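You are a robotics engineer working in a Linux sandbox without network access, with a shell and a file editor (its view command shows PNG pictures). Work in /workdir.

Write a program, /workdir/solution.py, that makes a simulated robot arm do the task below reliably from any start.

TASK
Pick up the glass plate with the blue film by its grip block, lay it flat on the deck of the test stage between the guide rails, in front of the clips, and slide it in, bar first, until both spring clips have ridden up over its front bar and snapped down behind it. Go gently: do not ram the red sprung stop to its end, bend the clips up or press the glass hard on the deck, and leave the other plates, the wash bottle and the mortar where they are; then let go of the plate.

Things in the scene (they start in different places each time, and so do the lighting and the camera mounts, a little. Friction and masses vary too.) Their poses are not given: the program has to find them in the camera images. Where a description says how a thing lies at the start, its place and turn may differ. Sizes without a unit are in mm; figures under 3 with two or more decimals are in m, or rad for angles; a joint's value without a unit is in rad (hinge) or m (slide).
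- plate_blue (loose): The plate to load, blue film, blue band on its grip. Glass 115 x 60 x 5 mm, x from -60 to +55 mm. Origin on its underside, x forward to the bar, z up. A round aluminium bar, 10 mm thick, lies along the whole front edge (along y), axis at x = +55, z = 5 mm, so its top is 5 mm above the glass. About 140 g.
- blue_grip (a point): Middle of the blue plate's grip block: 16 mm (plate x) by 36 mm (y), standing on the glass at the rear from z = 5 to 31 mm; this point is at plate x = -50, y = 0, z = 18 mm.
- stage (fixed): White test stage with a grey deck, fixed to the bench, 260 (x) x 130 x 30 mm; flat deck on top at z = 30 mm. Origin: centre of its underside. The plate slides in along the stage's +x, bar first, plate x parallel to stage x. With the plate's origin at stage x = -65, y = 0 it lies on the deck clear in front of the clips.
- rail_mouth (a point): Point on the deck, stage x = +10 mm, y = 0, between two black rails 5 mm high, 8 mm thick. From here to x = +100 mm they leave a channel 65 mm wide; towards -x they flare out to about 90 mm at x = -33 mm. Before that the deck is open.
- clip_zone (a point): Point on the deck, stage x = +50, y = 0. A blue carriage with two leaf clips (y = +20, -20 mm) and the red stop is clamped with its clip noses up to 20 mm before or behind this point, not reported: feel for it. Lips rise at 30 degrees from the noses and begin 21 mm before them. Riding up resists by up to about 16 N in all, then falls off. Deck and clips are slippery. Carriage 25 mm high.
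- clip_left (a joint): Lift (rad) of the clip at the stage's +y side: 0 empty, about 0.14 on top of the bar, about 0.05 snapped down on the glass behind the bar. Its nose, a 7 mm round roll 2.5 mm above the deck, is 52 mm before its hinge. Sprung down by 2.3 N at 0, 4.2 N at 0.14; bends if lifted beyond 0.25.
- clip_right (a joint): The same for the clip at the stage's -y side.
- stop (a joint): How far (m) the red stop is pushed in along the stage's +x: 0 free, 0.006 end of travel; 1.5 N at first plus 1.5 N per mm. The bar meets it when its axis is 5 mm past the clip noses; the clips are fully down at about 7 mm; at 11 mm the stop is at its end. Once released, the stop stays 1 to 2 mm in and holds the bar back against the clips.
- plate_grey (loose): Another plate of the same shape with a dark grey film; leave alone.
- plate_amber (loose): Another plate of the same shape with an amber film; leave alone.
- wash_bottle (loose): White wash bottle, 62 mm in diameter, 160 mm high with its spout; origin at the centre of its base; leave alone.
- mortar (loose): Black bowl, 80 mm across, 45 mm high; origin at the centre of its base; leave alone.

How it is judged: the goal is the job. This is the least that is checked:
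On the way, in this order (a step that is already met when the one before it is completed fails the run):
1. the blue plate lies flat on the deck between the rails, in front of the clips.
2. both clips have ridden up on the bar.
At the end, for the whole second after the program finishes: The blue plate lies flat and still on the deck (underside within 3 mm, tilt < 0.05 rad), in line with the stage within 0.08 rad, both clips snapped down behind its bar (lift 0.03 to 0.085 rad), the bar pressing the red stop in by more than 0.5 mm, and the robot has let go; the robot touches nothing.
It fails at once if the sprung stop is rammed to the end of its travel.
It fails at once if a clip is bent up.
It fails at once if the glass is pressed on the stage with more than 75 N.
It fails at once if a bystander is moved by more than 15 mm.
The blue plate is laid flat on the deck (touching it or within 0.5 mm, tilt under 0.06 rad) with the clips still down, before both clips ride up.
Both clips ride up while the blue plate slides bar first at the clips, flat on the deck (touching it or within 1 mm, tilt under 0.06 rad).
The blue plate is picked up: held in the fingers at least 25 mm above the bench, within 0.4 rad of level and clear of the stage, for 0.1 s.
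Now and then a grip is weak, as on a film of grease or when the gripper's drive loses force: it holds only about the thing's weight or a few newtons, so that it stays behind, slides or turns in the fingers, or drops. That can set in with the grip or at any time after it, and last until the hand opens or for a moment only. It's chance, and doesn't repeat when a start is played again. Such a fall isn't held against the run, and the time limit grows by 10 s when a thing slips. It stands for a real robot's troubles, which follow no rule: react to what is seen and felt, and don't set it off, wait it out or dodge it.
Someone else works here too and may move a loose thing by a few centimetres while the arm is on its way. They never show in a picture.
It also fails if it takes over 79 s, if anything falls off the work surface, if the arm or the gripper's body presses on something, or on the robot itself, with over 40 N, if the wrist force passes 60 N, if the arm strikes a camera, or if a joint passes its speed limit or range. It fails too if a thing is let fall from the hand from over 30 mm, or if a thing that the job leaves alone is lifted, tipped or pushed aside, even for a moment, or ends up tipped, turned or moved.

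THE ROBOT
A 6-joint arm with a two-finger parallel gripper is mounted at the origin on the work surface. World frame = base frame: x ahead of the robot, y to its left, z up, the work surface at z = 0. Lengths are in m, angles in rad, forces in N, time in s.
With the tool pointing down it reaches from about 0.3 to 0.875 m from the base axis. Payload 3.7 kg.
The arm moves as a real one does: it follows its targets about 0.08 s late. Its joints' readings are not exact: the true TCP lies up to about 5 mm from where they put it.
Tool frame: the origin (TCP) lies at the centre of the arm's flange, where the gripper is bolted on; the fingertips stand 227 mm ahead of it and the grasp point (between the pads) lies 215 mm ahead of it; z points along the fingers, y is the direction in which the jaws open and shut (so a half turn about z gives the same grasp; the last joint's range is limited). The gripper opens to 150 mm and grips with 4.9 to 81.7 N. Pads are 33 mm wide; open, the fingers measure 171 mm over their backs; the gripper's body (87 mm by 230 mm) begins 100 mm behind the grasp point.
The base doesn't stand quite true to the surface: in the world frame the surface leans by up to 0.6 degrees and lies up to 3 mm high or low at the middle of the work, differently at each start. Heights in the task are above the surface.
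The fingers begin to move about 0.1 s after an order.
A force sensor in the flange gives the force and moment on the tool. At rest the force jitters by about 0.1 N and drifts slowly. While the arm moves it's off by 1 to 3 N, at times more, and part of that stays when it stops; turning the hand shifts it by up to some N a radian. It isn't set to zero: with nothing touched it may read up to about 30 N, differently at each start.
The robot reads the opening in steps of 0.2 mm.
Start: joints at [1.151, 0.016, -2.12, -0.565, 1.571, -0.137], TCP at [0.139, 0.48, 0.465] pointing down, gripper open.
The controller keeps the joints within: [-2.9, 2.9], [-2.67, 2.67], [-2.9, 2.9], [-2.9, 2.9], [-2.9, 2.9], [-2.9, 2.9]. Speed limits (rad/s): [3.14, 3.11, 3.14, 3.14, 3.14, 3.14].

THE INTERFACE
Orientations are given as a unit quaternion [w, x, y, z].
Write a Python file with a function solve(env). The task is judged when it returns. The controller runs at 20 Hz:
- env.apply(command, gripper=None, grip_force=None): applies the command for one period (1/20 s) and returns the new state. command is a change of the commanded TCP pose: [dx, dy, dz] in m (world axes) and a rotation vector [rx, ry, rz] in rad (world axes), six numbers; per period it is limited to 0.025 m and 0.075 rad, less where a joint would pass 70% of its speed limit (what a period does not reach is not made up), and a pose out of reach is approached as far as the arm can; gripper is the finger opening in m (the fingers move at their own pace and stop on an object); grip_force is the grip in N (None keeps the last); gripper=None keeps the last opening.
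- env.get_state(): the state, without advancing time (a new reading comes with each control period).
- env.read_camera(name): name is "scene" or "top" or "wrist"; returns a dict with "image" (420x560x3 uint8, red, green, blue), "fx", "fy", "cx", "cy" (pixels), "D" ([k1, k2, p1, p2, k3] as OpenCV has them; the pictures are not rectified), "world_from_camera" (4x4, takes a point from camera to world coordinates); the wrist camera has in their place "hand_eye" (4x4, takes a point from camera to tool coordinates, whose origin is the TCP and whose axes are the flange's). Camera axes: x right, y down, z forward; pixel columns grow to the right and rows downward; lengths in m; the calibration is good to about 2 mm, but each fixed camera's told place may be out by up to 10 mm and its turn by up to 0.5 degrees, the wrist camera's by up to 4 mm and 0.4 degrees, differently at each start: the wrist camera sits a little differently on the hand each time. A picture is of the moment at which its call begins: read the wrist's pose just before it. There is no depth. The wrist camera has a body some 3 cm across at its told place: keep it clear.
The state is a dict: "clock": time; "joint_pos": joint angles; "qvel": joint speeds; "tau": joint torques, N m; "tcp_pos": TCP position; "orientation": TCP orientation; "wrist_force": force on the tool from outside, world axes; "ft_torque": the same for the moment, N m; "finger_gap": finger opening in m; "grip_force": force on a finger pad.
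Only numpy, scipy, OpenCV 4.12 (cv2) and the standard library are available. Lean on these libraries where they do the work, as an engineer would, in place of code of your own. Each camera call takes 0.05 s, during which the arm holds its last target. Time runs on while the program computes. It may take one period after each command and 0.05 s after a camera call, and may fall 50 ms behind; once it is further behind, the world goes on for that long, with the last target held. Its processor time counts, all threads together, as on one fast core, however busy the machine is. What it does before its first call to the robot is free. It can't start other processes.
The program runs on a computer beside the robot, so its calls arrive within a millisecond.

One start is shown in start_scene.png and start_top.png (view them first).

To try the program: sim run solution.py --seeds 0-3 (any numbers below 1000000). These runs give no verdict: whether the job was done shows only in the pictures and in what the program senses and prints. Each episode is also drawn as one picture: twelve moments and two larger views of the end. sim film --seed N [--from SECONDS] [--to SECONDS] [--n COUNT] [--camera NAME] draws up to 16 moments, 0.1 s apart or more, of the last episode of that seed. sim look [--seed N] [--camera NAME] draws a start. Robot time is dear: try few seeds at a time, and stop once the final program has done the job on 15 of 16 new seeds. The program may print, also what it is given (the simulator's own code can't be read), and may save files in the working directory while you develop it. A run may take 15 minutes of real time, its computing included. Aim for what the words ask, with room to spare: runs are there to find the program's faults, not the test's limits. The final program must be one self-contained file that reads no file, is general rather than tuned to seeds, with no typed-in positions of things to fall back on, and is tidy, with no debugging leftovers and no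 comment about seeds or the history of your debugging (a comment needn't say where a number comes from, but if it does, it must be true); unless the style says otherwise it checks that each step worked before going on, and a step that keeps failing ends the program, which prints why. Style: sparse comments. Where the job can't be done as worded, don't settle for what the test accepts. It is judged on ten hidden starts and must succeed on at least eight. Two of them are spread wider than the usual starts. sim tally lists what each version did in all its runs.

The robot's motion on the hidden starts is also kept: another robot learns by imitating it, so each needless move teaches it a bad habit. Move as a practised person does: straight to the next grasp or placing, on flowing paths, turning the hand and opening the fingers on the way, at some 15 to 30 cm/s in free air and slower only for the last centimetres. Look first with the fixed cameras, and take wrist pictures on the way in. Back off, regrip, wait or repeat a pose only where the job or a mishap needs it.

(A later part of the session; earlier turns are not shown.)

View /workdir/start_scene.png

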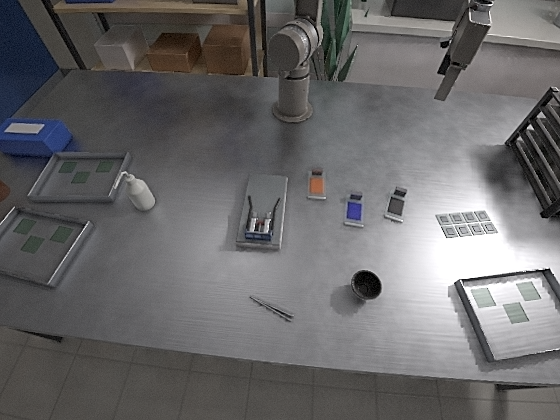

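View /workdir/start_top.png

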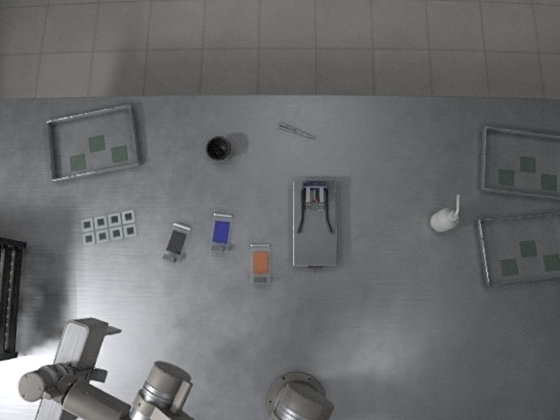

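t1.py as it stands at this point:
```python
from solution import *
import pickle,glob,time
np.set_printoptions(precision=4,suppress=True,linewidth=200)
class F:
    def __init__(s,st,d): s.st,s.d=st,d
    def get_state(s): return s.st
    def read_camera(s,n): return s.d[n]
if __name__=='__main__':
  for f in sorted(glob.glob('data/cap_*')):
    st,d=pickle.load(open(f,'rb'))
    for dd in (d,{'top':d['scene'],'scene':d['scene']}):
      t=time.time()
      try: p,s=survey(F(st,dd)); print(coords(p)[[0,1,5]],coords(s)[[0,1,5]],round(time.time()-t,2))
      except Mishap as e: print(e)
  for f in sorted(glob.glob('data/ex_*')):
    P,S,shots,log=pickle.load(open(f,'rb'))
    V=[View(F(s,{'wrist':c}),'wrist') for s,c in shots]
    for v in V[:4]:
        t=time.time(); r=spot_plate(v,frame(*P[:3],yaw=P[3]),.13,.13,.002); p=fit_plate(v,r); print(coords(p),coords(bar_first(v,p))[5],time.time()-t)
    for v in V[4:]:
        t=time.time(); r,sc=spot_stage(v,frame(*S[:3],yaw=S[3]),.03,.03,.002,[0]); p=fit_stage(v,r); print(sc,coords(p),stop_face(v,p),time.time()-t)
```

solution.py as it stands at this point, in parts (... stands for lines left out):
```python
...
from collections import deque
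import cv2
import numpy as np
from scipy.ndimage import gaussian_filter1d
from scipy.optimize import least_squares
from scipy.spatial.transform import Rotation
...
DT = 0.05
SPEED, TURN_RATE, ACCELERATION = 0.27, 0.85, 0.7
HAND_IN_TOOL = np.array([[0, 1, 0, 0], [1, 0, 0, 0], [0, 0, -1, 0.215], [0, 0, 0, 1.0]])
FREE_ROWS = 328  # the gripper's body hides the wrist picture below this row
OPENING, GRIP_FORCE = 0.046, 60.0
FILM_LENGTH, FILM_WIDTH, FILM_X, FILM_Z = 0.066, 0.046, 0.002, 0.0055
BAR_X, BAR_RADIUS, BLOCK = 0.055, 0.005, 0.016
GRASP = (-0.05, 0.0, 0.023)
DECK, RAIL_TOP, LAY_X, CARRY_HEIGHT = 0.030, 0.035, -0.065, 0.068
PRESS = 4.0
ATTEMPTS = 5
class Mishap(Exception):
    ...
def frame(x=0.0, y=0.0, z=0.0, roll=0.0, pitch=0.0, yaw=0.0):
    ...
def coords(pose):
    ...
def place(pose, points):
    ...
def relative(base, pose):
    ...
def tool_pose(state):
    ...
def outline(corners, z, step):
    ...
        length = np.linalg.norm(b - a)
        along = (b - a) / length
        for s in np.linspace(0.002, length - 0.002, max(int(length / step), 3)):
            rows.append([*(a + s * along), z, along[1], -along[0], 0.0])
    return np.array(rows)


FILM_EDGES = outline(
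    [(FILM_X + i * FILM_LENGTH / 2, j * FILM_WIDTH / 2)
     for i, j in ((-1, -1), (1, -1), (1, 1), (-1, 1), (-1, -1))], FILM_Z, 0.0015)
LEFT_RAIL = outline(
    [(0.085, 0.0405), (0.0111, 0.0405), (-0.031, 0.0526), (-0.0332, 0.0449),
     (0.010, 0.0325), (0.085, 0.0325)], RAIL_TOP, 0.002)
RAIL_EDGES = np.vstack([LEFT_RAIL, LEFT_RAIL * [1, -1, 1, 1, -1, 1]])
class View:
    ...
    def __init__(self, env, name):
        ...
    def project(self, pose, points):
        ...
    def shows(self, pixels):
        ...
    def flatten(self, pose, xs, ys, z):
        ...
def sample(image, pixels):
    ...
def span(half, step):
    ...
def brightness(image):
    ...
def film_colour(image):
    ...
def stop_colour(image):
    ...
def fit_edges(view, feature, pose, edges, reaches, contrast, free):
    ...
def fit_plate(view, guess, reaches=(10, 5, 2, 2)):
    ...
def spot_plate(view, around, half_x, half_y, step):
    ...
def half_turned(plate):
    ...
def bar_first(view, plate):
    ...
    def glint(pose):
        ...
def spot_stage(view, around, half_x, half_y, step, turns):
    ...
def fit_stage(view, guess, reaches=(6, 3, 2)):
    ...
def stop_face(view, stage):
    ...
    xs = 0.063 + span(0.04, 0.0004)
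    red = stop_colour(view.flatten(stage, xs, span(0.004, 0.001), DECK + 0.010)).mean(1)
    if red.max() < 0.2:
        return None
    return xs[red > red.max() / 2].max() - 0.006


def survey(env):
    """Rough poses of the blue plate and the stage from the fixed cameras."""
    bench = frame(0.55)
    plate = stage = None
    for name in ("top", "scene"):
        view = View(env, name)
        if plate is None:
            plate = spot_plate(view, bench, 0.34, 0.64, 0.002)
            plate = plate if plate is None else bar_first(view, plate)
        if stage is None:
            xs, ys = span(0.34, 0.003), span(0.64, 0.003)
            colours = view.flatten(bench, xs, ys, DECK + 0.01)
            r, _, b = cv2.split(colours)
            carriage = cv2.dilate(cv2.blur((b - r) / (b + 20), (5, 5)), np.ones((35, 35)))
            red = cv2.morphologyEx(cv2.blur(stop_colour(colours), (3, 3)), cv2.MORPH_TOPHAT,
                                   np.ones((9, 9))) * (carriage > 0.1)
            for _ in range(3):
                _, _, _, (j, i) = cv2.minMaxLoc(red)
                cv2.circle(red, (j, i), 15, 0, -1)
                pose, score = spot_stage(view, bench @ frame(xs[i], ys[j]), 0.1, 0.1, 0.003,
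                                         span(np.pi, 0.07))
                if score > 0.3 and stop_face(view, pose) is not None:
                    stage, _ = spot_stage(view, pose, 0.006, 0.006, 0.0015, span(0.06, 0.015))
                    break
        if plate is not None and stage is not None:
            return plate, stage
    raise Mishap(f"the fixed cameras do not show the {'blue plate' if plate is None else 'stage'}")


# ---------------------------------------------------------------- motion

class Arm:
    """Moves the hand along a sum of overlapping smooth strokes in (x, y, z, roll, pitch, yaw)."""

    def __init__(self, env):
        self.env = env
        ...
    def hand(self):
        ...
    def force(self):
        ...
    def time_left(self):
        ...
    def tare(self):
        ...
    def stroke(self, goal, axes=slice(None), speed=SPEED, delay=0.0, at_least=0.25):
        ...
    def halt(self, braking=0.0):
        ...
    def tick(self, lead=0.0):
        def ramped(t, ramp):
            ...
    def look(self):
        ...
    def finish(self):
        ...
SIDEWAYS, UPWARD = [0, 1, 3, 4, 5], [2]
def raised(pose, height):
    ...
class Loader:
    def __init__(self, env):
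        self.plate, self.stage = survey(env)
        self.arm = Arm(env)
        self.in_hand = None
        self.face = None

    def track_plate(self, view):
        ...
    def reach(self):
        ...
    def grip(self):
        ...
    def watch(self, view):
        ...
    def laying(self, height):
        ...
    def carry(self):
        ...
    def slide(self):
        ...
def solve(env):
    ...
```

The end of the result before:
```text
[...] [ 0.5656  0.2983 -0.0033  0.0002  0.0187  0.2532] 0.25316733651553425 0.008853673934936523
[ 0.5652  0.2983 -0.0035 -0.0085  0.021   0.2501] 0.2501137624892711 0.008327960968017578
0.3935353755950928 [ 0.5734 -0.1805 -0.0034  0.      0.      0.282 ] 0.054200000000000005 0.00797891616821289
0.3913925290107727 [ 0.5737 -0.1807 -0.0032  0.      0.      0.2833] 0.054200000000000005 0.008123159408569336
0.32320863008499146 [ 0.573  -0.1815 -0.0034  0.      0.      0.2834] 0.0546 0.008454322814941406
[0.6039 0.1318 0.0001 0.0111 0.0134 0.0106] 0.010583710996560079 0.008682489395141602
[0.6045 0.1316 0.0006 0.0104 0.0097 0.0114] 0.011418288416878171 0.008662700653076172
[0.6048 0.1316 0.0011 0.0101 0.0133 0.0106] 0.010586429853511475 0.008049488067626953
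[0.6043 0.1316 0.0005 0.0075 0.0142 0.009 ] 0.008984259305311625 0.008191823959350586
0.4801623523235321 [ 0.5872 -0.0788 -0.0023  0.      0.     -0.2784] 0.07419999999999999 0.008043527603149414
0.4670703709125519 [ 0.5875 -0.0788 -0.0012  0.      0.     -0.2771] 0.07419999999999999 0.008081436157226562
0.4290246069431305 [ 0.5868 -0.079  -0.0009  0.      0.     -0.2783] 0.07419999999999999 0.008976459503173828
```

```bash
cd /workdir; python3 - <<'E'
s=open('solution.py').read()
a=s.index('def survey(env):'); b=s.index('# ---------------------------------------------------------------- motion')
s=s[:a]+'''def search_stage(view):
    """Rough pose of the stage: a pair of rails that leads up to a blue carriage, or None."""
    xs, ys = span(BENCH_HALF_X, 0.003), span(BENCH_HALF_Y, 0.003)
    r, g, b = cv2.split(view.flatten(BENCH, xs, ys, DECK + 0.015))
    steel_blue = cv2.blur(np.minimum(b - r, 3 * (g - r)) / (b + 20), (7, 7))
    steel_blue = cv2.morphologyEx(steel_blue, cv2.MORPH_TOPHAT, np.ones((21, 21)))
    for _ in range(5):
        _, _, _, (j, i) = cv2.minMaxLoc(steel_blue)
        cv2.circle(steel_blue, (j, i), 20, 0, -1)
        carriage = BENCH @ frame(xs[i], ys[j])
        pose, score = spot_stage(view, carriage, 0.15, 0.15, 0.003, span(np.pi, 0.08))
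        x, y = relative(pose, carriage)[:2, 3]
        if score > 0.3 and 0.06 < x < 0.16 and abs(y) < 0.05:
            return spot_stage(view, pose, 0.009, 0.006, 0.0015, span(0.075, 0.015))[0]
    return None


def search_plate(view):
    pose = spot_plate(view, BENCH, BENCH_HALF_X, BENCH_HALF_Y, 0.002)
    return None if pose is None else bar_first(view, pose)


def survey(env, searches):
    """Run each search on the top camera's picture, or failing that on the scene camera's."""
    poses = [None] * len(searches)
    for name in ("top", "scene", "top"):
        view = View(env, name)
        poses = [search(view) if pose is None else pose for search, pose in zip(searches, poses)]
        if all(pose is not None for pose in poses):
            break
    return poses


'''+s[b:]
s=s.replace('''FILM_EDGES = outline(''','''BENCH, BENCH_HALF_X, BENCH_HALF_Y = frame(0.55), 0.34, 0.64  # the area searched
FILM_EDGES = outline(''',1).replace('survey(env)\n','survey(env, [search_plate, search_stage])\n')
open('solution.py','w').write(s)
t=open('t1.py').read().replace('survey(F(st,dd)); print(coords(p)[[0,1,5]],coords(s)[[0,1,5]],','survey(F(st,dd),[search_plate,search_stage]); print(*[None if q is None else coords(q)[[0,1,5]] for q in (p,s)],').replace("(d,{'top':d['scene'],'scene':d['scene']})","({'top':d['top'],'scene':d['top']},{'top':d['scene'],'scene':d['scene']})")
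open('t1.py','w').write(t)
E
python3 t1.py | head -24; cat solution.py rec.txt > dev.py; sim run dev.py --seeds 0
```

```text
[0.614 0.132 0.   ] [ 0.6053 -0.0824 -0.305 ] 0.12
[0.595 0.132 0.   ] [ 0.583 -0.084 -0.29 ] 0.09
[0.5446 0.295  0.2985] [ 0.6069 -0.0997 -0.24  ] 0.09
[0.5382 0.2991 0.3217] [ 0.6025 -0.0994 -0.255 ] 0.09
[0.5364 0.3587 0.1107] [ 0.6189 -0.0907 -0.24  ] 0.08
[0.522  0.3623 0.1107] [ 0.601 -0.081 -0.255] 0.09
[0.562 0.135 0.   ] [ 0.586  -0.1455  0.045 ] 0.08
[0.5647 0.1433 0.0588] [ 0.5845 -0.1335  0.045 ] 0.08
[0.5624 0.3143 0.245 ] [ 0.5695 -0.1646  0.255 ] 0.08
[0.5766 0.2972 0.245 ] [ 0.5859 -0.1793  0.27  ] 0.08
[ 0.5624  0.3267 -0.1419] [ 0.6265  0.0058 -0.145 ] 0.08
[ 0.5604  0.326  -0.1244] [ 0.6278  0.0045 -0.145 ] 0.08
[ 0.5335  0.4277 -0.0713] [ 0.5995 -0.0541 -0.08  ] 0.08
None [ 0.601  -0.0478 -0.08  ] 0.12
[ 0.6055  0.0552 -0.2915] [ 0.6175 -0.1262 -0.145 ] 0.08
[ 0.5981  0.0617 -0.2915] [ 0.601  -0.1195 -0.205 ] 0.1
[ 0.49    0.0171 -0.3588] [ 0.571 -0.132  0.175] 0.08
[ 0.5014  0.0202 -0.3672] [ 0.5802 -0.127   0.145 ] 0.08
[ 0.471   0.1534 -0.1974] [ 0.5496 -0.2092 -0.225 ] 0.1
[ 0.4715  0.1605 -0.1974] [ 0.5515 -0.2036 -0.21  ] 0.11
[0.5698 0.2118 0.1974] [ 0.6072 -0.199   0.16  ] 0.08
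[0.5548 0.2129 0.1882] [ 0.5965 -0.1948  0.115 ] 0.08
[0.4262 0.3301 0.1526] [ 0.475 -0.102 -0.29 ] 0.08
[0.4367 0.3238 0.1419] [ 0.4812 -0.1041 -0.32  ] 0.08
seed 0: ran (13.6 s)
  peaks (forces smoothed over 0.04 s; joint_speed as a share of its limit): {'wrist_N': 14.8, 'joint_speed': 0.25}
  printed:
    grip [ 0.6044  0.1317  0.0002  0.0173 -0.0035  0.0136] [0.6069 0.132  0.0013 0.0075 0.0009 0.016 ] [ 0.0523 -0.0001 -0.0225 -0.0112  0.0048  0.0024]
     hand 4.2 [ 0.0523 -0.0001 -0.0225 -0.0129  0.0049  0.0027]
     hand 4.4 [ 0.0523 -0.0001 -0.0227 -0.0101  0.0042  0.0032]
     hand 4.6 [ 0.0524 -0.0002 -0.0231 -0.009   0.0027  0.0031]
     hand 4.8 [ 0.0524 -0.0002 -0.0231 -0.0094  0.0024  0.0033]
     hand 5.0 [ 0.0525 -0.0003 -0.0233 -0.0134  0.0037  0.0029]
     hand 5.2 [ 0.0525 -0.0004 -0.0234 -0.0238 -0.0009  0.0034]
     hand 5.4 [ 0.0523 -0.0001 -0.0228 -0.0192  0.0043  0.0016]
     stage [ 0.5869 -0.0792 -0.0021  0.      0.     -0.2767] 0.0746
     hand 5.6 [ 0.0523 -0.0002 -0.0229 -0.0199 -0.0021  0.0022]
     stage [ 0.587  -0.0789 -0.002   0.      0.     -0.2782] 0.07419999999999999
     hand 5.8 [ 0.0523 -0.0001 -0.0227 -0.0176 -0.0005  0.0022]
     stage [ 0.5874 -0.0787 -0.0017  0.      0.     -0.2789] 0.07419999999999999
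     hand 6.65 [ 0.0522  0.0001 -0.0225 -0.0137  0.0054  0.0014]
    laid [-0.0638  0.0004  0.0325 -0.0119  0.0016 -0.0006] 0.0746
    -78.0 -79.3 [-2.9 -0.2 13. ] [0.7  0.58 0.04] 51.1 0.015753
    -77.7 -76.8 [-3.8  0.3 13.4] [0.77 0.66 0.01] 51.3 0.015753
    -77.0 -74.3 [-4.1  0.2 11.7] [0.76 0.6  0.02] 51.5 0.015753
    -75.1 -71.8 [-2.2  0.3  8.6] [0.6  0.38 0.01] 51.6 0.015753
    -72.7 -69.3 [-2.  -0.2  7.1] [ 0.42  0.24 -0.02] 51.7 0.015753
    -70.2 -66.8 [-2.  -0.3  6.2] [ 0.41  0.22 -0.01] 51.8 0.015753
    -67.7 -64.3 [-2.3  0.   6.7] [0.48 0.28 0.01] 51.8 0.015753
    -65.1 -61.8 [-2.  -0.7  7.6] [ 0.5   0.3  -0.01] 51.9 0.015753
    -62.6 -59.3 [-2.2  0.4  7. ] [ 0.46  0.26 -0.01] 51.9 0.015753
    -60.2 -56.8 [-2.1  0.1  7.6] [0.49 0.29 0.  ] 52.0 0.015753
    -57.7 -54.3 [-1.8  0.7  6.6] [ 0.53  0.25 -0.01] 52.1 0.015753
    -55.3 -51.8 [-1.6  0.   5.5] [0.47 0.24 0.01] 52.1 0.015753
    -52.8 -49.3 [-1.4 -0.5  6.4] [0.48 0.26 0.01] 52.2 0.015753
    -50.3 -46.8 [-1.4 -0.1  7.1] [ 0.48  0.26 -0.01] 52.2 0.015753
    -47.8 -44.3 [-1.7 -0.2  7.2] [0.48 0.25 0.01] 52.3 0.015753
    -45.3 -41.8 [-1.4 -0.3  6.1] [ 0.45  0.21 -0.  ] 52.3 0.015753
    -42.9 -39.3 [-1.4  0.2  6.7] [0.49 0.22 0.01] 52.4 0.015753
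    -40.4 -36.8 [-1.4  0.7  6.2] [ 0.48  0.21 -0.01] 52.4 0.015753
    -38.0 -34.3 [-1.2  0.3  5.5] [ 0.45  0.17 -0.02] 52.5 0.015753
    -35.5 -31.8 [-1.4 -0.1  5.5] [ 0.43  0.18 -0.  ] 52.5 0.015753
    -33.0 -29.3 [-1.4  0.3  5. ] [0.41 0.18 0.01] 52.5 0.015753
    -30.5 -26.8 [-1.5  0.2  4.9] [ 0.4   0.16 -0.02] 52.5 0.015753
    -28.1 -26.3 [-0.5  0.5  3.7] [ 0.33  0.07 -0.02] 52.6 0.015753
    -26.4 -25.8 [-0.  -0.1  3.4] [ 0.27  0.01 -0.03] 52.6 0.015753
    -25.7 -25.3 [-1.   0.2  4.9] [ 0.37  0.12 -0.02] 52.5 0.015753
    -25.4 -24.8 [-1.2  0.1  5.3] [ 0.38  0.2  -0.04] 52.6 0.015753
    -25.1 -24.3 [-1.3 -0.1  5.1] [ 0.36  0.16 -0.01] 52.6 0.015753
    -24.8 -23.8 [-0.9  0.4  4.1] [ 0.34  0.13 -0.03] 52.6 0.015753
    -24.3 -23.3 [-0.6  0.5  3.9] [ 0.31  0.09 -0.04] 52.6 0.015753
    -23.8 -22.8 [-0.9  0.1  3.6] [ 0.32  0.08 -0.03] 52.6 0.015753
    -23.3 -22.3 [-0.8 -0.   3.4] [ 0.3   0.08 -0.04] 52.6 0.015753
    -22.7 -21.8 [-1.1 -0.5  3.7] [ 0.3   0.15 -0.03] 52.6 0.015753
    -22.3 -21.3 [-2.4 -0.2  5.1] [ 0.52  0.5  -0.  ] 52.6 0.015753
    -21.8 -20.8 [-4.5 -0.9  7.4] [ 0.72  0.92 -0.03] 52.6 0.015753
    -21.4 -20.3 [-4.8 -0.7  6.9] [ 0.74  0.95 -0.04] 52.7 0.015753
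    -21.0 -19.8 [-5.6 -0.4  7.2] [ 0.77  1.15 -0.03] 52.7 0.015753
    -20.7 -19.3 [-7.3 -0.5  8.6] [ 0.92  1.62 -0.01] 52.8 0.015753
    -20.3 -18.8 [-8.4 -0.6  8.8] [ 0.97  1.73 -0.01] 52.9 0.015753
    -20.0 -18.3 [-8.1 -0.8  8.2] [0.95 1.7  0.01] 53.0 0.015753
    -19.6 -17.8 [-8.2 -1.   7.6] [0.95 1.72 0.01] 53.1 0.015753
    -19.2 -17.3 [-8.5 -0.6  7.5] [0.97 1.74 0.  ] 53.1 0.015753
    -18.8 -16.8 [-8.5 -0.4  7. ] [0.99 1.71 0.01] 53.2 0.015753
    -18.4 -16.3 [-8.7 -0.5  7.1] [0.99 1.78 0.01] 53.3 0.015753
    -18.0 -15.8 [-9.2 -0.3  6.8] [ 0.99  1.8  -0.  ] 53.3 0.015753
    -17.6 -15.3 [-9.7 -0.6  6.9] [1.03 1.87 0.  ] 53.4 0.015753
    -17.2 -14.8 [-10.3  -0.8   7.1] [1.02 1.91 0.  ] 53.5 0.015753
    -16.7 -14.3 [-10.1  -1.    7.2] [1.03 1.95 0.02] 53.5 0.015753
    -16.3 -13.8 [-10.8  -1.3   6.9] [1.06 2.03 0.  ] 53.6 0.015753
    -15.9 -13.3 [-11.1  -1.    6.9] [1.07 2.08 0.01] 53.6 0.015753
    -15.5 -12.8 [-11.2  -1.    7.1] [1.1  2.16 0.01] 53.7 0.015753
    -15.1 -12.3 [-11.5  -1.2   7.3] [1.1  2.2  0.01] 53.8 0.015753
    -14.7 -11.8 [-12.1  -1.1   7.6] [1.15 2.3  0.02] 53.8 0.015753
    -14.3 -11.3 [-12.3  -1.1   7.8] [1.17 2.39 0.02] 53.9 0.015753
    -13.9 -10.8 [-12.4  -0.9   7.7] [1.2  2.46 0.01] 54.0 0.015753
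    -13.5 -10.3 [-13.1  -1.    7.8] [ 1.21  2.56 -0.  ] 54.0 0.015753
    -13.1 -9.8 [-13.7  -1.    7.8] [1.23 2.65 0.02] 54.1 0.015753
    -12.7 -9.3 [-14.   -1.1   7.5] [1.27 2.71 0.  ] 54.2 0.015753
    -12.3 -8.8 [-13.8  -1.1   7.4] [1.25 2.69 0.  ] 54.3 0.015753
    -11.9 -8.3 [-13.   -1.3   6.9] [1.18 2.58 0.02] 54.3 0.015753
    -11.4 -7.8 [-13.1  -1.6   6.4] [ 1.19  2.57 -0.01] 54.4 0.015753
    -10.9 -7.3 [-12.6  -1.6   6.1] [1.15 2.48 0.03] 54.4 0.015753
    -10.3 -6.8 [-10.8  -1.7   4.3] [1.02 2.13 0.  ] 54.5 0.015753
    -9.7 -6.3 [-9.1 -1.1  3.1] [ 0.92  1.88 -0.  ] 54.5 0.015753
    -9.1 -5.8 [-7.6 -0.9  2.6] [ 0.85  1.65 -0.01] 54.5 0.015753
    -8.4 -5.3 [-6.9 -0.9  1.5] [ 0.76  1.45 -0.  ] 54.4 0.015753
    -7.8 -4.8 [-5.6 -1.1  1.1] [ 0.69  1.24 -0.01] 54.4 0.015753
    -7.1 -4.3 [-4.6 -1.3  0. ] [0.61 1.06 0.01] 54.3 0.015753
    -6.4 -3.8 [-4.1 -0.7 -1.1] [ 0.57  0.89 -0.02] 54.3 0.015753
    -5.6 -3.3 [-2.2 -0.4 -2.2] [ 0.5   0.71 -0.02] 54.2 0.015753
    -4.8 -2.8 [-0.7  0.2 -4. ] [ 0.41  0.55 -0.04] 54.0 0.015753
    -4.0 -2.3 [ 0.2 -0.4 -5.5] [ 0.32  0.37 -0.04] 53.9 0.015753
    -3.2 -1.8 [ 1.2 -0.6 -6.1] [ 0.23  0.18 -0.04] 53.7 0.015753
    -2.4 -1.3 [ 3.  -0.7 -6.7] [ 0.14 -0.03 -0.04] 53.5 0.015753
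    -1.6 -0.8 [ 3.7 -0.8 -7.4] [ 0.06 -0.21 -0.06] 53.3 0.015753
    -0.8 -0.3 [ 4.5 -0.2 -7. ] [-0.03 -0.5  -0.05] 53.1 0.015753
    -0.0 0.2 [ 3.7  0.  -7.2] [ 0.03 -0.31 -0.06] 52.9 0.015753
    0.4 0.7 [ 3.7 -0.1 -6.1] [-0.01 -0.35 -0.08] 52.7 0.015753
    1.0 1.2 [ 2.9 -0.2 -5.4] [ 0.02 -0.24 -0.1 ] 52.5 0.015753
    1.2 1.7 [ 1.2 -0.3 -4. ] [ 0.1   0.1  -0.12] 52.3 0.015753
    1.3 2.2 [-5.2 -1.8  2.9] [ 0.41  1.39 -0.16] 52.1 0.015753
    1.7 2.7 [-8.8 -1.6  7.2] [ 0.79  2.2  -0.14] 52.1 0.015753
    2.0 3.2 [-10.3  -1.8   7.8] [ 0.87  2.36 -0.14] 52.2 0.015753
    2.3 3.7 [-10.7  -1.9   7.6] [ 0.88  2.46 -0.14] 52.3 0.015753
    2.7 4.2 [-11.2  -1.8   7.6] [ 0.88  2.58 -0.15] 52.3 0.015753
    3.1 4.7 [-11.6  -1.8   7.8] [ 0.88  2.7  -0.18] 52.4 0.015753
    3.4 5.2 [-12.1  -2.    7.5] [ 0.89  2.8  -0.18] 52.5 0.015753
    3.8 5.7 [-12.6  -2.    7.3] [ 0.88  2.92 -0.18] 52.5 0.015753
     hand 11.05 [ 0.0524 -0.0003 -0.0233 -0.0257 -0.0013  0.0032]
    in [ 0.0185 -0.0001  0.0311 -0.0245  0.0004  0.0009] 0.0786 0.07419999999999999 [-12.9923   1.3976   7.4454]
     hand 11.15 [ 0.0525 -0.0005 -0.0237 -0.0293 -0.008   0.0052]
    in [ 0.019  -0.0002  0.0308 -0.0281 -0.0064  0.0028] 0.079 0.07419999999999999 [-11.2063   0.758    4.8878]
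     hand 11.25 [ 0.0524 -0.0004 -0.0236 -0.0292 -0.0075  0.0044]
    in [ 0.019  -0.0002  0.0309 -0.028  -0.0059  0.0021] 0.079 0.07419999999999999 [-11.01     1.1093   5.0648]
    True [ 0.0149  0.0007  0.0315  0.0048  0.0182 -0.0043] 0.075
    data/run_1799214750627100966.pkl
seed 0 drawn, picture: /workdir/pics/film_15_0.png
1 run
```

View /workdir/pics/film_15_0.png

```bash
cd /workdir; cat > show.py <<'E'
import pickle,glob,cv2,numpy as np,sys
f=sys.argv[1] if len(sys.argv)>1 and sys.argv[1]!='-' else sorted(glob.glob('data/run_*'))[-1]
log,shots=pickle.load(open(f,'rb')); w=[s for s in shots if s[0]=='wrist']
print([(i,round(s[1]['clock'],2)) for i,s in enumerate(w)])
idx=[int(a) for a in sys.argv[2:]] or np.linspace(0,len(w)-1,12).astype(int)
ims=[cv2.putText(w[i][2]['image'][:345,:,::-1].copy(),'%.2f'%w[i][1]['clock'],(5,20),0,.7,(0,255,255),2) for i in idx]
while len(ims)%3: ims.append(ims[0]*0)
cv2.imwrite('a.png',np.vstack([np.hstack(ims[i:i+3]) for i in range(0,len(ims),3)]))
cv2.imwrite('b.png',np.hstack([cv2.resize(w[i][2]['image'][160:335,220:520,::-1],None,fx=3,fy=3,interpolation=cv2.INTER_CUBIC) for i in(-2,-1)]))
E
python3 show.py; python3 - <<'E'
import pickle,glob,numpy as np
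np.set_printoptions(precision=4,suppress=True,linewidth=200)
log,shots=pickle.load(open(sorted(glob.glob('/workdir/data/run_*'))[-1],'rb'))
for c,g,s in log:
    if 2<s['clock']<6.8 or s['clock']>11.2: print(round(s['clock'],2),(c[:3]*1e3).round(1),((s['tcp_pos']-[0,0,.215])*1e3).round(1),s['wrist_force'].round(1),s['ft_torque'].round(2),round(s['finger_gap']*1e3,1),round(s['grip_force'],1))
E
```

View /workdir/b.png

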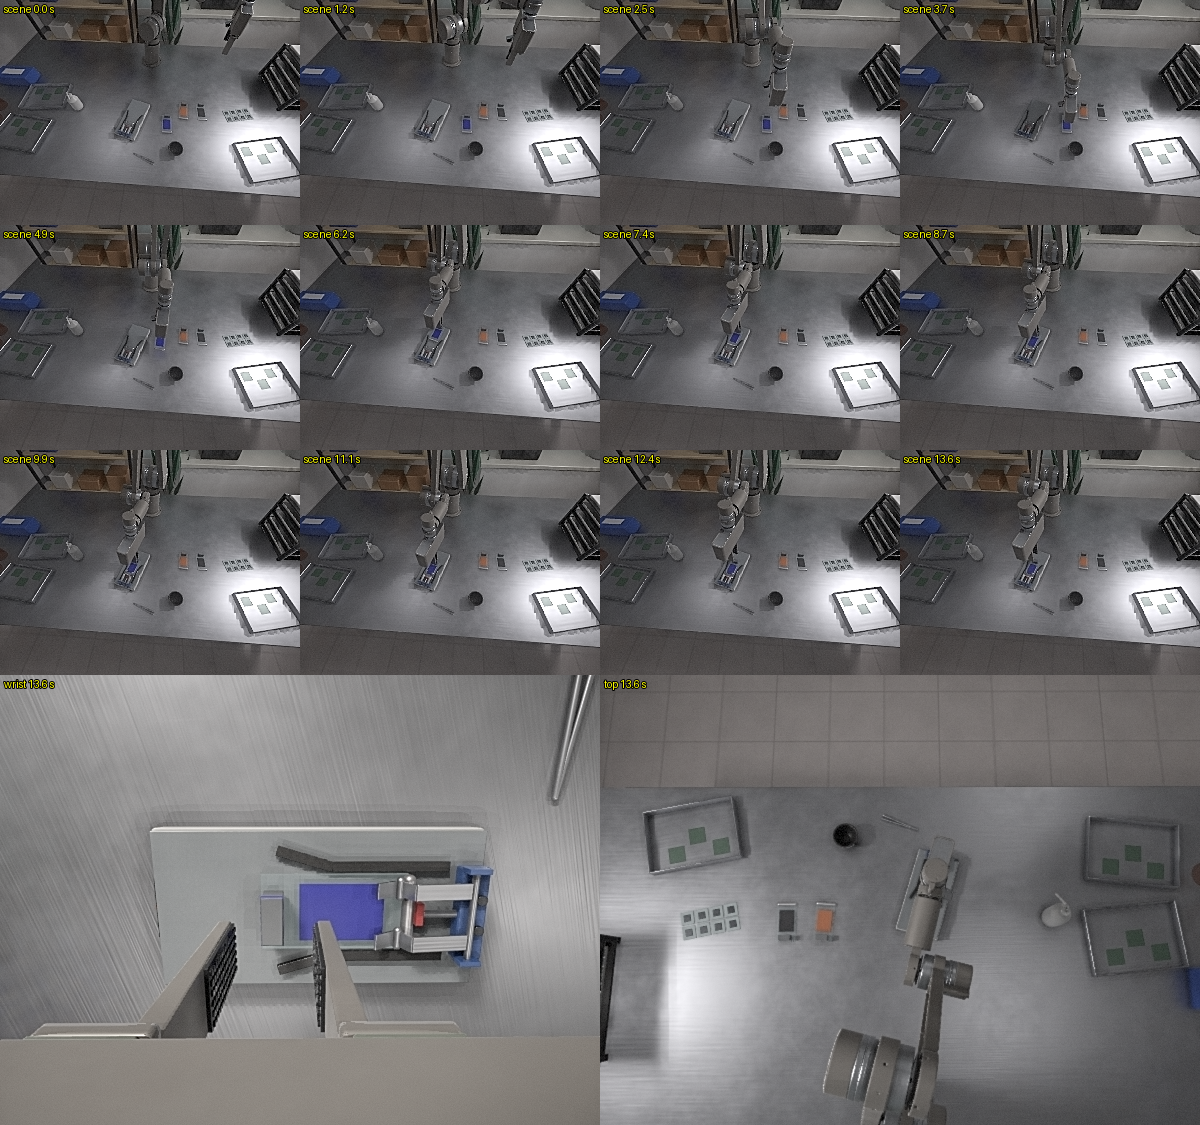

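```text
[(0, 2.05), (1, 2.25), (2, 2.45), (3, 2.65), (4, 2.85), (5, 4.0), (6, 4.2), (7, 4.4), (8, 4.6), (9, 4.8), (10, 5.0), (11, 5.2), (12, 5.4), (13, 5.6), (14, 5.8), (15, 6.65), (16, 11.05), (17, 11.15), (18, 11.25), (19, 12.25)]
2.05 [ 14.5 -11.9 -11.2] [462.4 214.2 233.3] [ 1.2  5.2 -6.2] [ 0.19 -0.01 -0.06] 46.0 0.0
2.15 [ 14.  -12.3 -11.1] [481.3 198.4 216.4] [-0.2  5.6 -8.5] [ 0.16  0.02 -0.07] 46.0 0.0
2.2 [ 8.4 -9.  -7.2] [489.6 191.3 209.9] [-0.8  5.7 -6.5] [ 0.22 -0.03 -0.06] 46.0 0.0
2.25 [ 12.1 -13.9 -10.8] [499.2 182.2 202.6] [ 0.7  5.5 -5.5] [ 0.23 -0.06 -0.05] 46.0 0.0
2.35 [ 12.7 -11.9 -11.2] [516.1 163.6 186.6] [ 0.5  3.9 -8.6] [ 0.07 -0.04 -0.06] 46.0 0.0
2.4 [ 7.9 -6.2 -7.8] [523.5 156.3 180.9] [ 0.   5.1 -7.2] [ 0.17 -0.03 -0.05] 46.0 0.0
2.45 [  9.4  -7.1 -11.8] [532.2 148.8 174. ] [ 0.3  5.3 -6.2] [ 0.14 -0.08 -0.05] 46.0 0.0
2.55 [  6.2  -4.9 -11.5] [546.3 137.6 156.7] [ 1.1  3.8 -8.1] [ 0.07 -0.13 -0.05] 46.0 0.0
2.6 [ 2.1 -1.8 -7.7] [550.3 134.6 150.1] [ 0.6  3.9 -7.3] [ 0.12 -0.11 -0.05] 46.0 0.0
2.65 [  0.8  -0.8 -11.6] [554.  132.1 143. ] [ 1.9  3.9 -6.4] [ 0.08 -0.17 -0.03] 46.0 0.0
2.75 [ -0.2  -0.  -11.3] [556.3 130.1 126.1] [ 0.6  4.4 -8.6] [ 0.08 -0.04 -0.05] 46.0 0.0
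2.8 [-0.  -0.3 -7.3] [556.3 130.  119.8] [ 1.6  4.  -7. ] [ 0.1  -0.12 -0.04] 46.0 0.0
2.85 [ -0.1  -0.6 -10.9] [556.2 130.  112.7] [ 1.   3.7 -6. ] [ 0.14 -0.09 -0.05] 46.0 0.0
2.95 [ -0.2  -0.5 -11.6] [555.6 129.5  96.4] [ 0.6  4.5 -7.4] [ 0.12  0.02 -0.05] 46.0 0.0
3.0 [-0.5 -0.7 -8.8] [555.7 129.3  90.6] [ 0.8  3.6 -6.1] [ 0.13 -0.11 -0.05] 46.0 0.0
3.05 [-0.7 -0.9 -9. ] [555.7 128.8  83.2] [ 2.1  4.  -5.9] [ 0.14 -0.19 -0.04] 46.0 0.0
3.1 [-0.5 -0.7 -8.4] [555.2 128.1  74.1] [ 1.6  5.2 -6.4] [ 0.14 -0.11 -0.05] 46.0 0.0
3.15 [-0.2 -0.2 -7. ] [554.4 127.3  64.7] [ 1.1  4.3 -7.8] [ 0.1  -0.08 -0.04] 46.0 0.0
3.2 [-0.  -0.  -5.5] [553.7 126.7  55.9] [ 0.3  3.9 -7.7] [ 0.11 -0.08 -0.04] 46.0 0.0
3.25 [ 0.   0.  -4.6] [553.4 126.5  48.8] [ 0.9  4.  -7.2] [ 0.1  -0.06 -0.04] 46.0 0.0
3.3 [ 0.   0.  -4.5] [553.4 126.4  43.4] [ 0.6  4.3 -8. ] [ 0.13 -0.08 -0.04] 46.0 0.0
3.35 [ 0.   0.  -4.5] [553.6 126.5  39.2] [ 0.5  3.7 -6.8] [ 0.11 -0.08 -0.05] 46.0 0.0
3.4 [ 0.   0.  -3.9] [553.8 126.5  35.3] [ 0.3  4.3 -6.5] [ 0.13 -0.07 -0.03] 46.0 0.0
3.45 [ 0.   0.  -2.8] [553.9 126.5  31.3] [ 0.4  4.5 -6.4] [ 0.12 -0.08 -0.04] 46.0 0.0
3.5 [ 0.   0.  -1.5] [553.9 126.5  27.7] [ 0.8  5.2 -7.4] [ 0.11 -0.08 -0.03] 46.0 0.0
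3.55 [ 0.   0.  -0.4] [553.8 126.5  24.9] [ 0.7  4.6 -8. ] [ 0.13 -0.06 -0.05] 46.0 0.0
3.6 [ 0.  0. -0.] [553.8 126.5  23.5] [ 0.4  4.6 -8.1] [ 0.11 -0.07 -0.05] 46.0 0.0
3.65 [0. 0. 0.] [553.8 126.5  23.3] [ 0.6  4.4 -7.7] [ 0.11 -0.09 -0.03] 46.0 0.0
3.7 [0. 0. 0.] [553.8 126.5  23.5] [ 0.6  4.5 -7.4] [ 0.12 -0.07 -0.05] 46.0 0.0
3.75 [0. 0. 0.] [553.8 126.5  23.5] [ 0.8  4.5 -7.7] [ 0.11 -0.08 -0.06] 42.1 0.0
3.8 [0. 0. 0.] [553.8 126.5  23.5] [ 0.7  4.4 -7.5] [ 0.12 -0.06 -0.05] 35.0 0.0
3.85 [0. 0. 0.] [553.8 126.6  23.5] [ 0.6  4.3 -7.3] [ 0.1  -0.07 -0.04] 26.9 0.0
3.9 [0. 0. 0.] [553.8 126.7  23.5] [-0.4  3.7 -8.8] [ 0.05  0.11 -0.04] 18.2 0.2
3.95 [0. 0. 0.] [553.8 126.8  23.6] [ 0.1  4.1 -7.8] [ 0.05  0.11 -0.05] 15.8 60.0
4.0 [0. 0. 0.] [553.8 126.9  23.6] [ 0.3  4.7 -8. ] [ 0.07 -0.03 -0.06] 15.8 59.9
4.1 [0.  0.  0.8] [553.7 126.9  23.6] [ 0.5  4.3 -8.3] [ 0.1  -0.01 -0.04] 15.8 59.9
4.15 [0.  0.  2.7] [553.7 127.   23.8] [ 0.8  5.  -9. ] [ 0.14 -0.06 -0.05] 15.8 59.9
4.2 [0.  0.  8.7] [553.5 127.   24.9] [  1.3   4.7 -10. ] [ 0.13 -0.07 -0.04] 15.8 59.9
4.3 [ 0.   0.  13.9] [553.1 126.9  34.1] [  1.9   4.4 -10. ] [ 0.12 -0.15 -0.06] 15.8 59.9
4.35 [ 0.   0.  10.8] [553.  126.9  41.1] [  0.6   3.5 -12.3] [ 0.09  0.01 -0.04] 15.8 59.9
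4.4 [-0.  -0.  14.9] [553.  126.9  51.5] [  0.    4.6 -10.8] [ 0.09 -0.01 -0.03] 15.8 59.9
4.5 [-0.3 -0.8 10.3] [553.6 127.   76.2] [ 2.   4.2 -6.6] [ 0.11 -0.2  -0.02] 15.8 59.9
4.55 [-0.6 -1.8  3.7] [553.5 127.   83.6] [ 1.6  5.6 -8.7] [ 0.17 -0.05 -0.04] 15.8 59.9
4.6 [-1.9 -5.3  1.7] [552.8 126.1  89.2] [ 0.9  6.  -8.1] [ 0.26  0.04 -0.02] 15.8 59.9
4.7 [-3.3 -9.1  0. ] [551.1 120.3  94. ] [ 1.6  6.1 -7. ] [ 0.3  -0.13 -0.03] 15.8 59.9
4.75 [-3.  -8.2  0. ] [549.2 115.2  92.7] [ 1.6  5.3 -8.4] [ 0.31 -0.09 -0.02] 15.8 59.9
4.8 [ -5.4 -15.1   0. ] [546.2 107.1  91. ] [ 1.4  6.7 -9.6] [ 0.36 -0.09 -0.04] 15.8 59.9
4.9 [ -6.3 -17.6   0. ] [538.7  87.4  89. ] [ 1.3  5.8 -9.5] [ 0.29  0.01 -0.03] 15.8 59.9
4.95 [ -4.4 -12.4   0. ] [535.3  77.1  89.3] [ 2.6  6.3 -9. ] [ 0.31 -0.13 -0.04] 15.8 59.9
5.0 [ -6.7 -18.7   0. ] [530.8  64.   89.6] [ 2.6  5.8 -8.9] [ 0.3  -0.12 -0.03] 15.8 59.9
5.1 [ -6.6 -18.7   0. ] [521.3  38.4  89.3] [  0.2   5.7 -10.1] [ 0.22  0.02 -0.04] 15.8 59.9
5.15 [ -4.4 -12.3   0. ] [517.6  27.2  89.6] [ 0.3  5.3 -9.4] [ 0.26 -0.09 -0.02] 15.8 59.9
5.2 [ -6.  -17.2   0. ] [513.   14.   89.8] [ 2.5  5.  -9.8] [ 0.29 -0.12 -0.05] 15.8 59.9
5.3 [ -5.  -14.4   0. ] [504.2 -10.   89.5] [  2.6   4.8 -10. ] [ 0.17 -0.03 -0.07] 15.8 59.9
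5.35 [-2.7 -7.6  0. ] [501.2 -18.8  89.7] [ 2.5  4.9 -7.7] [ 0.16 -0.08 -0.05] 15.8 59.9
5.4 [-2.8 -8.2  0. ] [498.1 -28.   89.8] [  1.7   4.5 -10.1] [ 0.08 -0.08 -0.05] 15.8 59.9
5.5 [-3.  -4.5 -0.5] [493.6 -40.7  89.8] [ 1.9  3.6 -9.5] [ 0.06 -0.06 -0.06] 15.8 59.9
5.55 [-4.3 -1.5 -1.4] [492.  -43.7  90. ] [ 3.2  4.5 -8. ] [ 0.11 -0.16 -0.07] 15.8 59.9
5.6 [-8.2 -0.7 -4.3] [489.2 -45.8  89.9] [ 3.5  4.2 -7.8] [ 0.09 -0.24 -0.05] 15.8 59.9
5.7 [-4.4 -0.1 -5.8] [479.2 -46.9  85.5] [ 1.3  4.  -9.3] [ 0.14  0.09 -0.06] 15.8 59.9
5.75 [-0.3  0.1 -3.8] [476.  -46.8  82.7] [ 2.2  4.2 -7.4] [ 0.15 -0.02 -0.05] 15.8 59.9
5.8 [ 0.2  0.3 -5.7] [474.  -46.6  78.8] [ 1.5  4.6 -8.3] [ 0.16  0.02 -0.05] 15.8 59.9
5.9 [ 0.1  0.1 -5.9] [473.5 -46.5  69.7] [ 1.5  3.6 -9. ] [ 0.16  0.05 -0.05] 15.8 59.9
5.95 [ 0.1  0.1 -3.6] [473.9 -46.6  66.7] [ 3.1  4.  -8.1] [ 0.12 -0.09 -0.05] 15.8 59.9
6.0 [ 0.1  0.1 -2.6] [474.3 -46.7  63. ] [ 3.3  5.  -8.3] [ 0.13 -0.13 -0.04] 15.8 59.9
6.05 [ 0.1  0.1 -1.4] [474.4 -46.7  59.2] [ 2.   4.5 -9.1] [ 0.14 -0.05 -0.05] 15.8 59.9
6.1 [ 0.   0.  -0.4] [474.4 -46.7  56.4] [ 2.3  5.3 -9.8] [ 0.15 -0.07 -0.05] 15.8 59.9
6.15 [ 0.  0. -0.] [474.4 -46.6  55. ] [ 2.4  4.6 -9.6] [ 0.16 -0.06 -0.05] 15.8 59.9
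6.2 [0. 0. 0.] [474.5 -46.5  54.9] [ 2.6  4.6 -9.1] [ 0.15 -0.09 -0.05] 15.8 59.9
6.25 [ 0.   0.  -0.5] [474.6 -46.5  55.1] [ 2.2  4.4 -9.1] [ 0.13 -0.07 -0.04] 15.8 59.9
6.3 [ 0.   0.  -0.5] [474.6 -46.5  55.4] [ 2.1  4.4 -9. ] [ 0.15 -0.07 -0.03] 15.8 59.9
6.35 [ 0.   0.  -0.5] [474.7 -46.4  55.6] [ 2.6  4.7 -8.4] [ 0.14 -0.1  -0.05] 15.8 59.9
6.4 [ 0.   0.  -0.5] [474.8 -46.4  55.4] [ 2.5  4.4 -8.7] [ 0.15 -0.1  -0.04] 15.8 59.9
6.45 [ 0.   0.  -0.5] [474.8 -46.4  54.8] [ 2.4  4.7 -8.7] [ 0.16 -0.08 -0.05] 15.8 59.9
6.5 [ 0.   0.  -0.5] [474.8 -46.4  54.1] [ 2.1  4.5 -8.6] [ 0.15 -0.07 -0.05] 15.8 59.9
6.55 [ 0.   0.  -0.5] [474.8 -46.4  53.4] [ 2.   4.2 -8.7] [ 0.15 -0.05 -0.04] 15.8 59.9
6.6 [ 0.   0.  -0.5] [474.8 -46.4  53.1] [-0.  5.  1.] [0.64 0.43 0.02] 15.8 60.0
6.65 [0. 0. 0.] [475.  -46.4  53.1] [-0.5  5.2  3.9] [0.7  0.58 0.04] 15.8 60.0
6.75 [ 2.4 -0.7  0.2] [475.1 -46.4  53.1] [-1.2  5.9  4.3] [0.77 0.66 0.01] 15.8 60.0
11.25 [0. 0. 0.] [555.7 -69.5  52.9] [-8.7  5.7 -4. ] [ 0.82  2.43 -0.18] 15.8 60.0
11.35 [0. 0. 0.] [555.7 -69.5  52.9] [-8.8  5.8 -4. ] [ 0.82  2.43 -0.18] 15.8 60.0
11.4 [0. 0. 0.] [555.7 -69.5  52.9] [-8.9  5.7 -3.6] [ 0.81  2.43 -0.19] 15.8 60.0
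11.45 [0. 0. 0.] [555.8 -69.5  52.9] [-2.8  5.5 -8.4] [ 0.42  1.07 -0.08] 19.6 2.7
11.5 [0. 0. 0.] [556.2 -69.6  53.3] [ 1.7  4.4 -7.9] [ 0.13 -0.12 -0.04] 26.7 0.0
11.55 [0. 0. 0.] [556.6 -69.7  53.8] [ 2.4  4.8 -7.3] [ 0.12 -0.15 -0.04] 35.0 0.0
11.6 [0. 0. 0.] [556.9 -69.8  54. ] [ 1.9  4.6 -7.2] [ 0.14 -0.15 -0.06] 41.9 0.0
11.65 [0.  0.  0.3] [556.9 -69.8  54. ] [ 2.   4.9 -7.2] [ 0.13 -0.12 -0.04] 44.6 0.0
11.7 [0.  0.  1.7] [556.9 -69.8  54. ] [ 2.   4.7 -7.6] [ 0.13 -0.11 -0.04] 45.5 0.0
11.75 [0. 0. 4.] [556.8 -69.8  54.3] [ 2.3  4.  -7.9] [ 0.13 -0.14 -0.06] 45.8 0.0
11.8 [0.  0.  6.6] [556.6 -69.7  55.7] [ 2.6  4.7 -8.7] [ 0.13 -0.15 -0.04] 46.0 0.0
11.85 [0.  0.  8.8] [556.4 -69.7  59.9] [ 1.9  3.8 -8.9] [ 0.12 -0.14 -0.05] 46.0 0.0
11.9 [ 0.   0.  10.1] [556.3 -69.7  67.1] [ 3.1  4.  -8.9] [ 0.12 -0.17 -0.05] 46.0 0.0
11.95 [0.  0.  9.8] [556.4 -69.7  76.6] [ 3.6  3.8 -8.7] [ 0.1  -0.16 -0.05] 46.0 0.0
12.0 [0.  0.  8.2] [556.6 -69.7  87.4] [ 2.5  3.6 -8. ] [ 0.12 -0.15 -0.04] 46.0 0.0
12.05 [0.  0.  5.9] [556.8 -69.8  97.8] [ 2.   4.7 -7.4] [ 0.13 -0.12 -0.05] 46.0 0.0
12.1 [0.  0.  3.3] [556.9 -69.8 106.4] [ 2.2  4.2 -6.4] [ 0.12 -0.15 -0.05] 46.0 0.0
12.15 [0.  0.  1.2] [557.  -69.8 112.3] [ 3.3  4.1 -6.2] [ 0.12 -0.15 -0.05] 46.0 0.0
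12.2 [0.  0.  0.1] [557.  -69.8 115. ] [ 2.4  4.4 -6.2] [ 0.14 -0.13 -0.06] 46.0 0.0
12.25 [0. 0. 0.] [556.8 -69.8 115.1] [ 2.   5.1 -7.2] [ 0.13 -0.11 -0.04] 46.0 0.0
```

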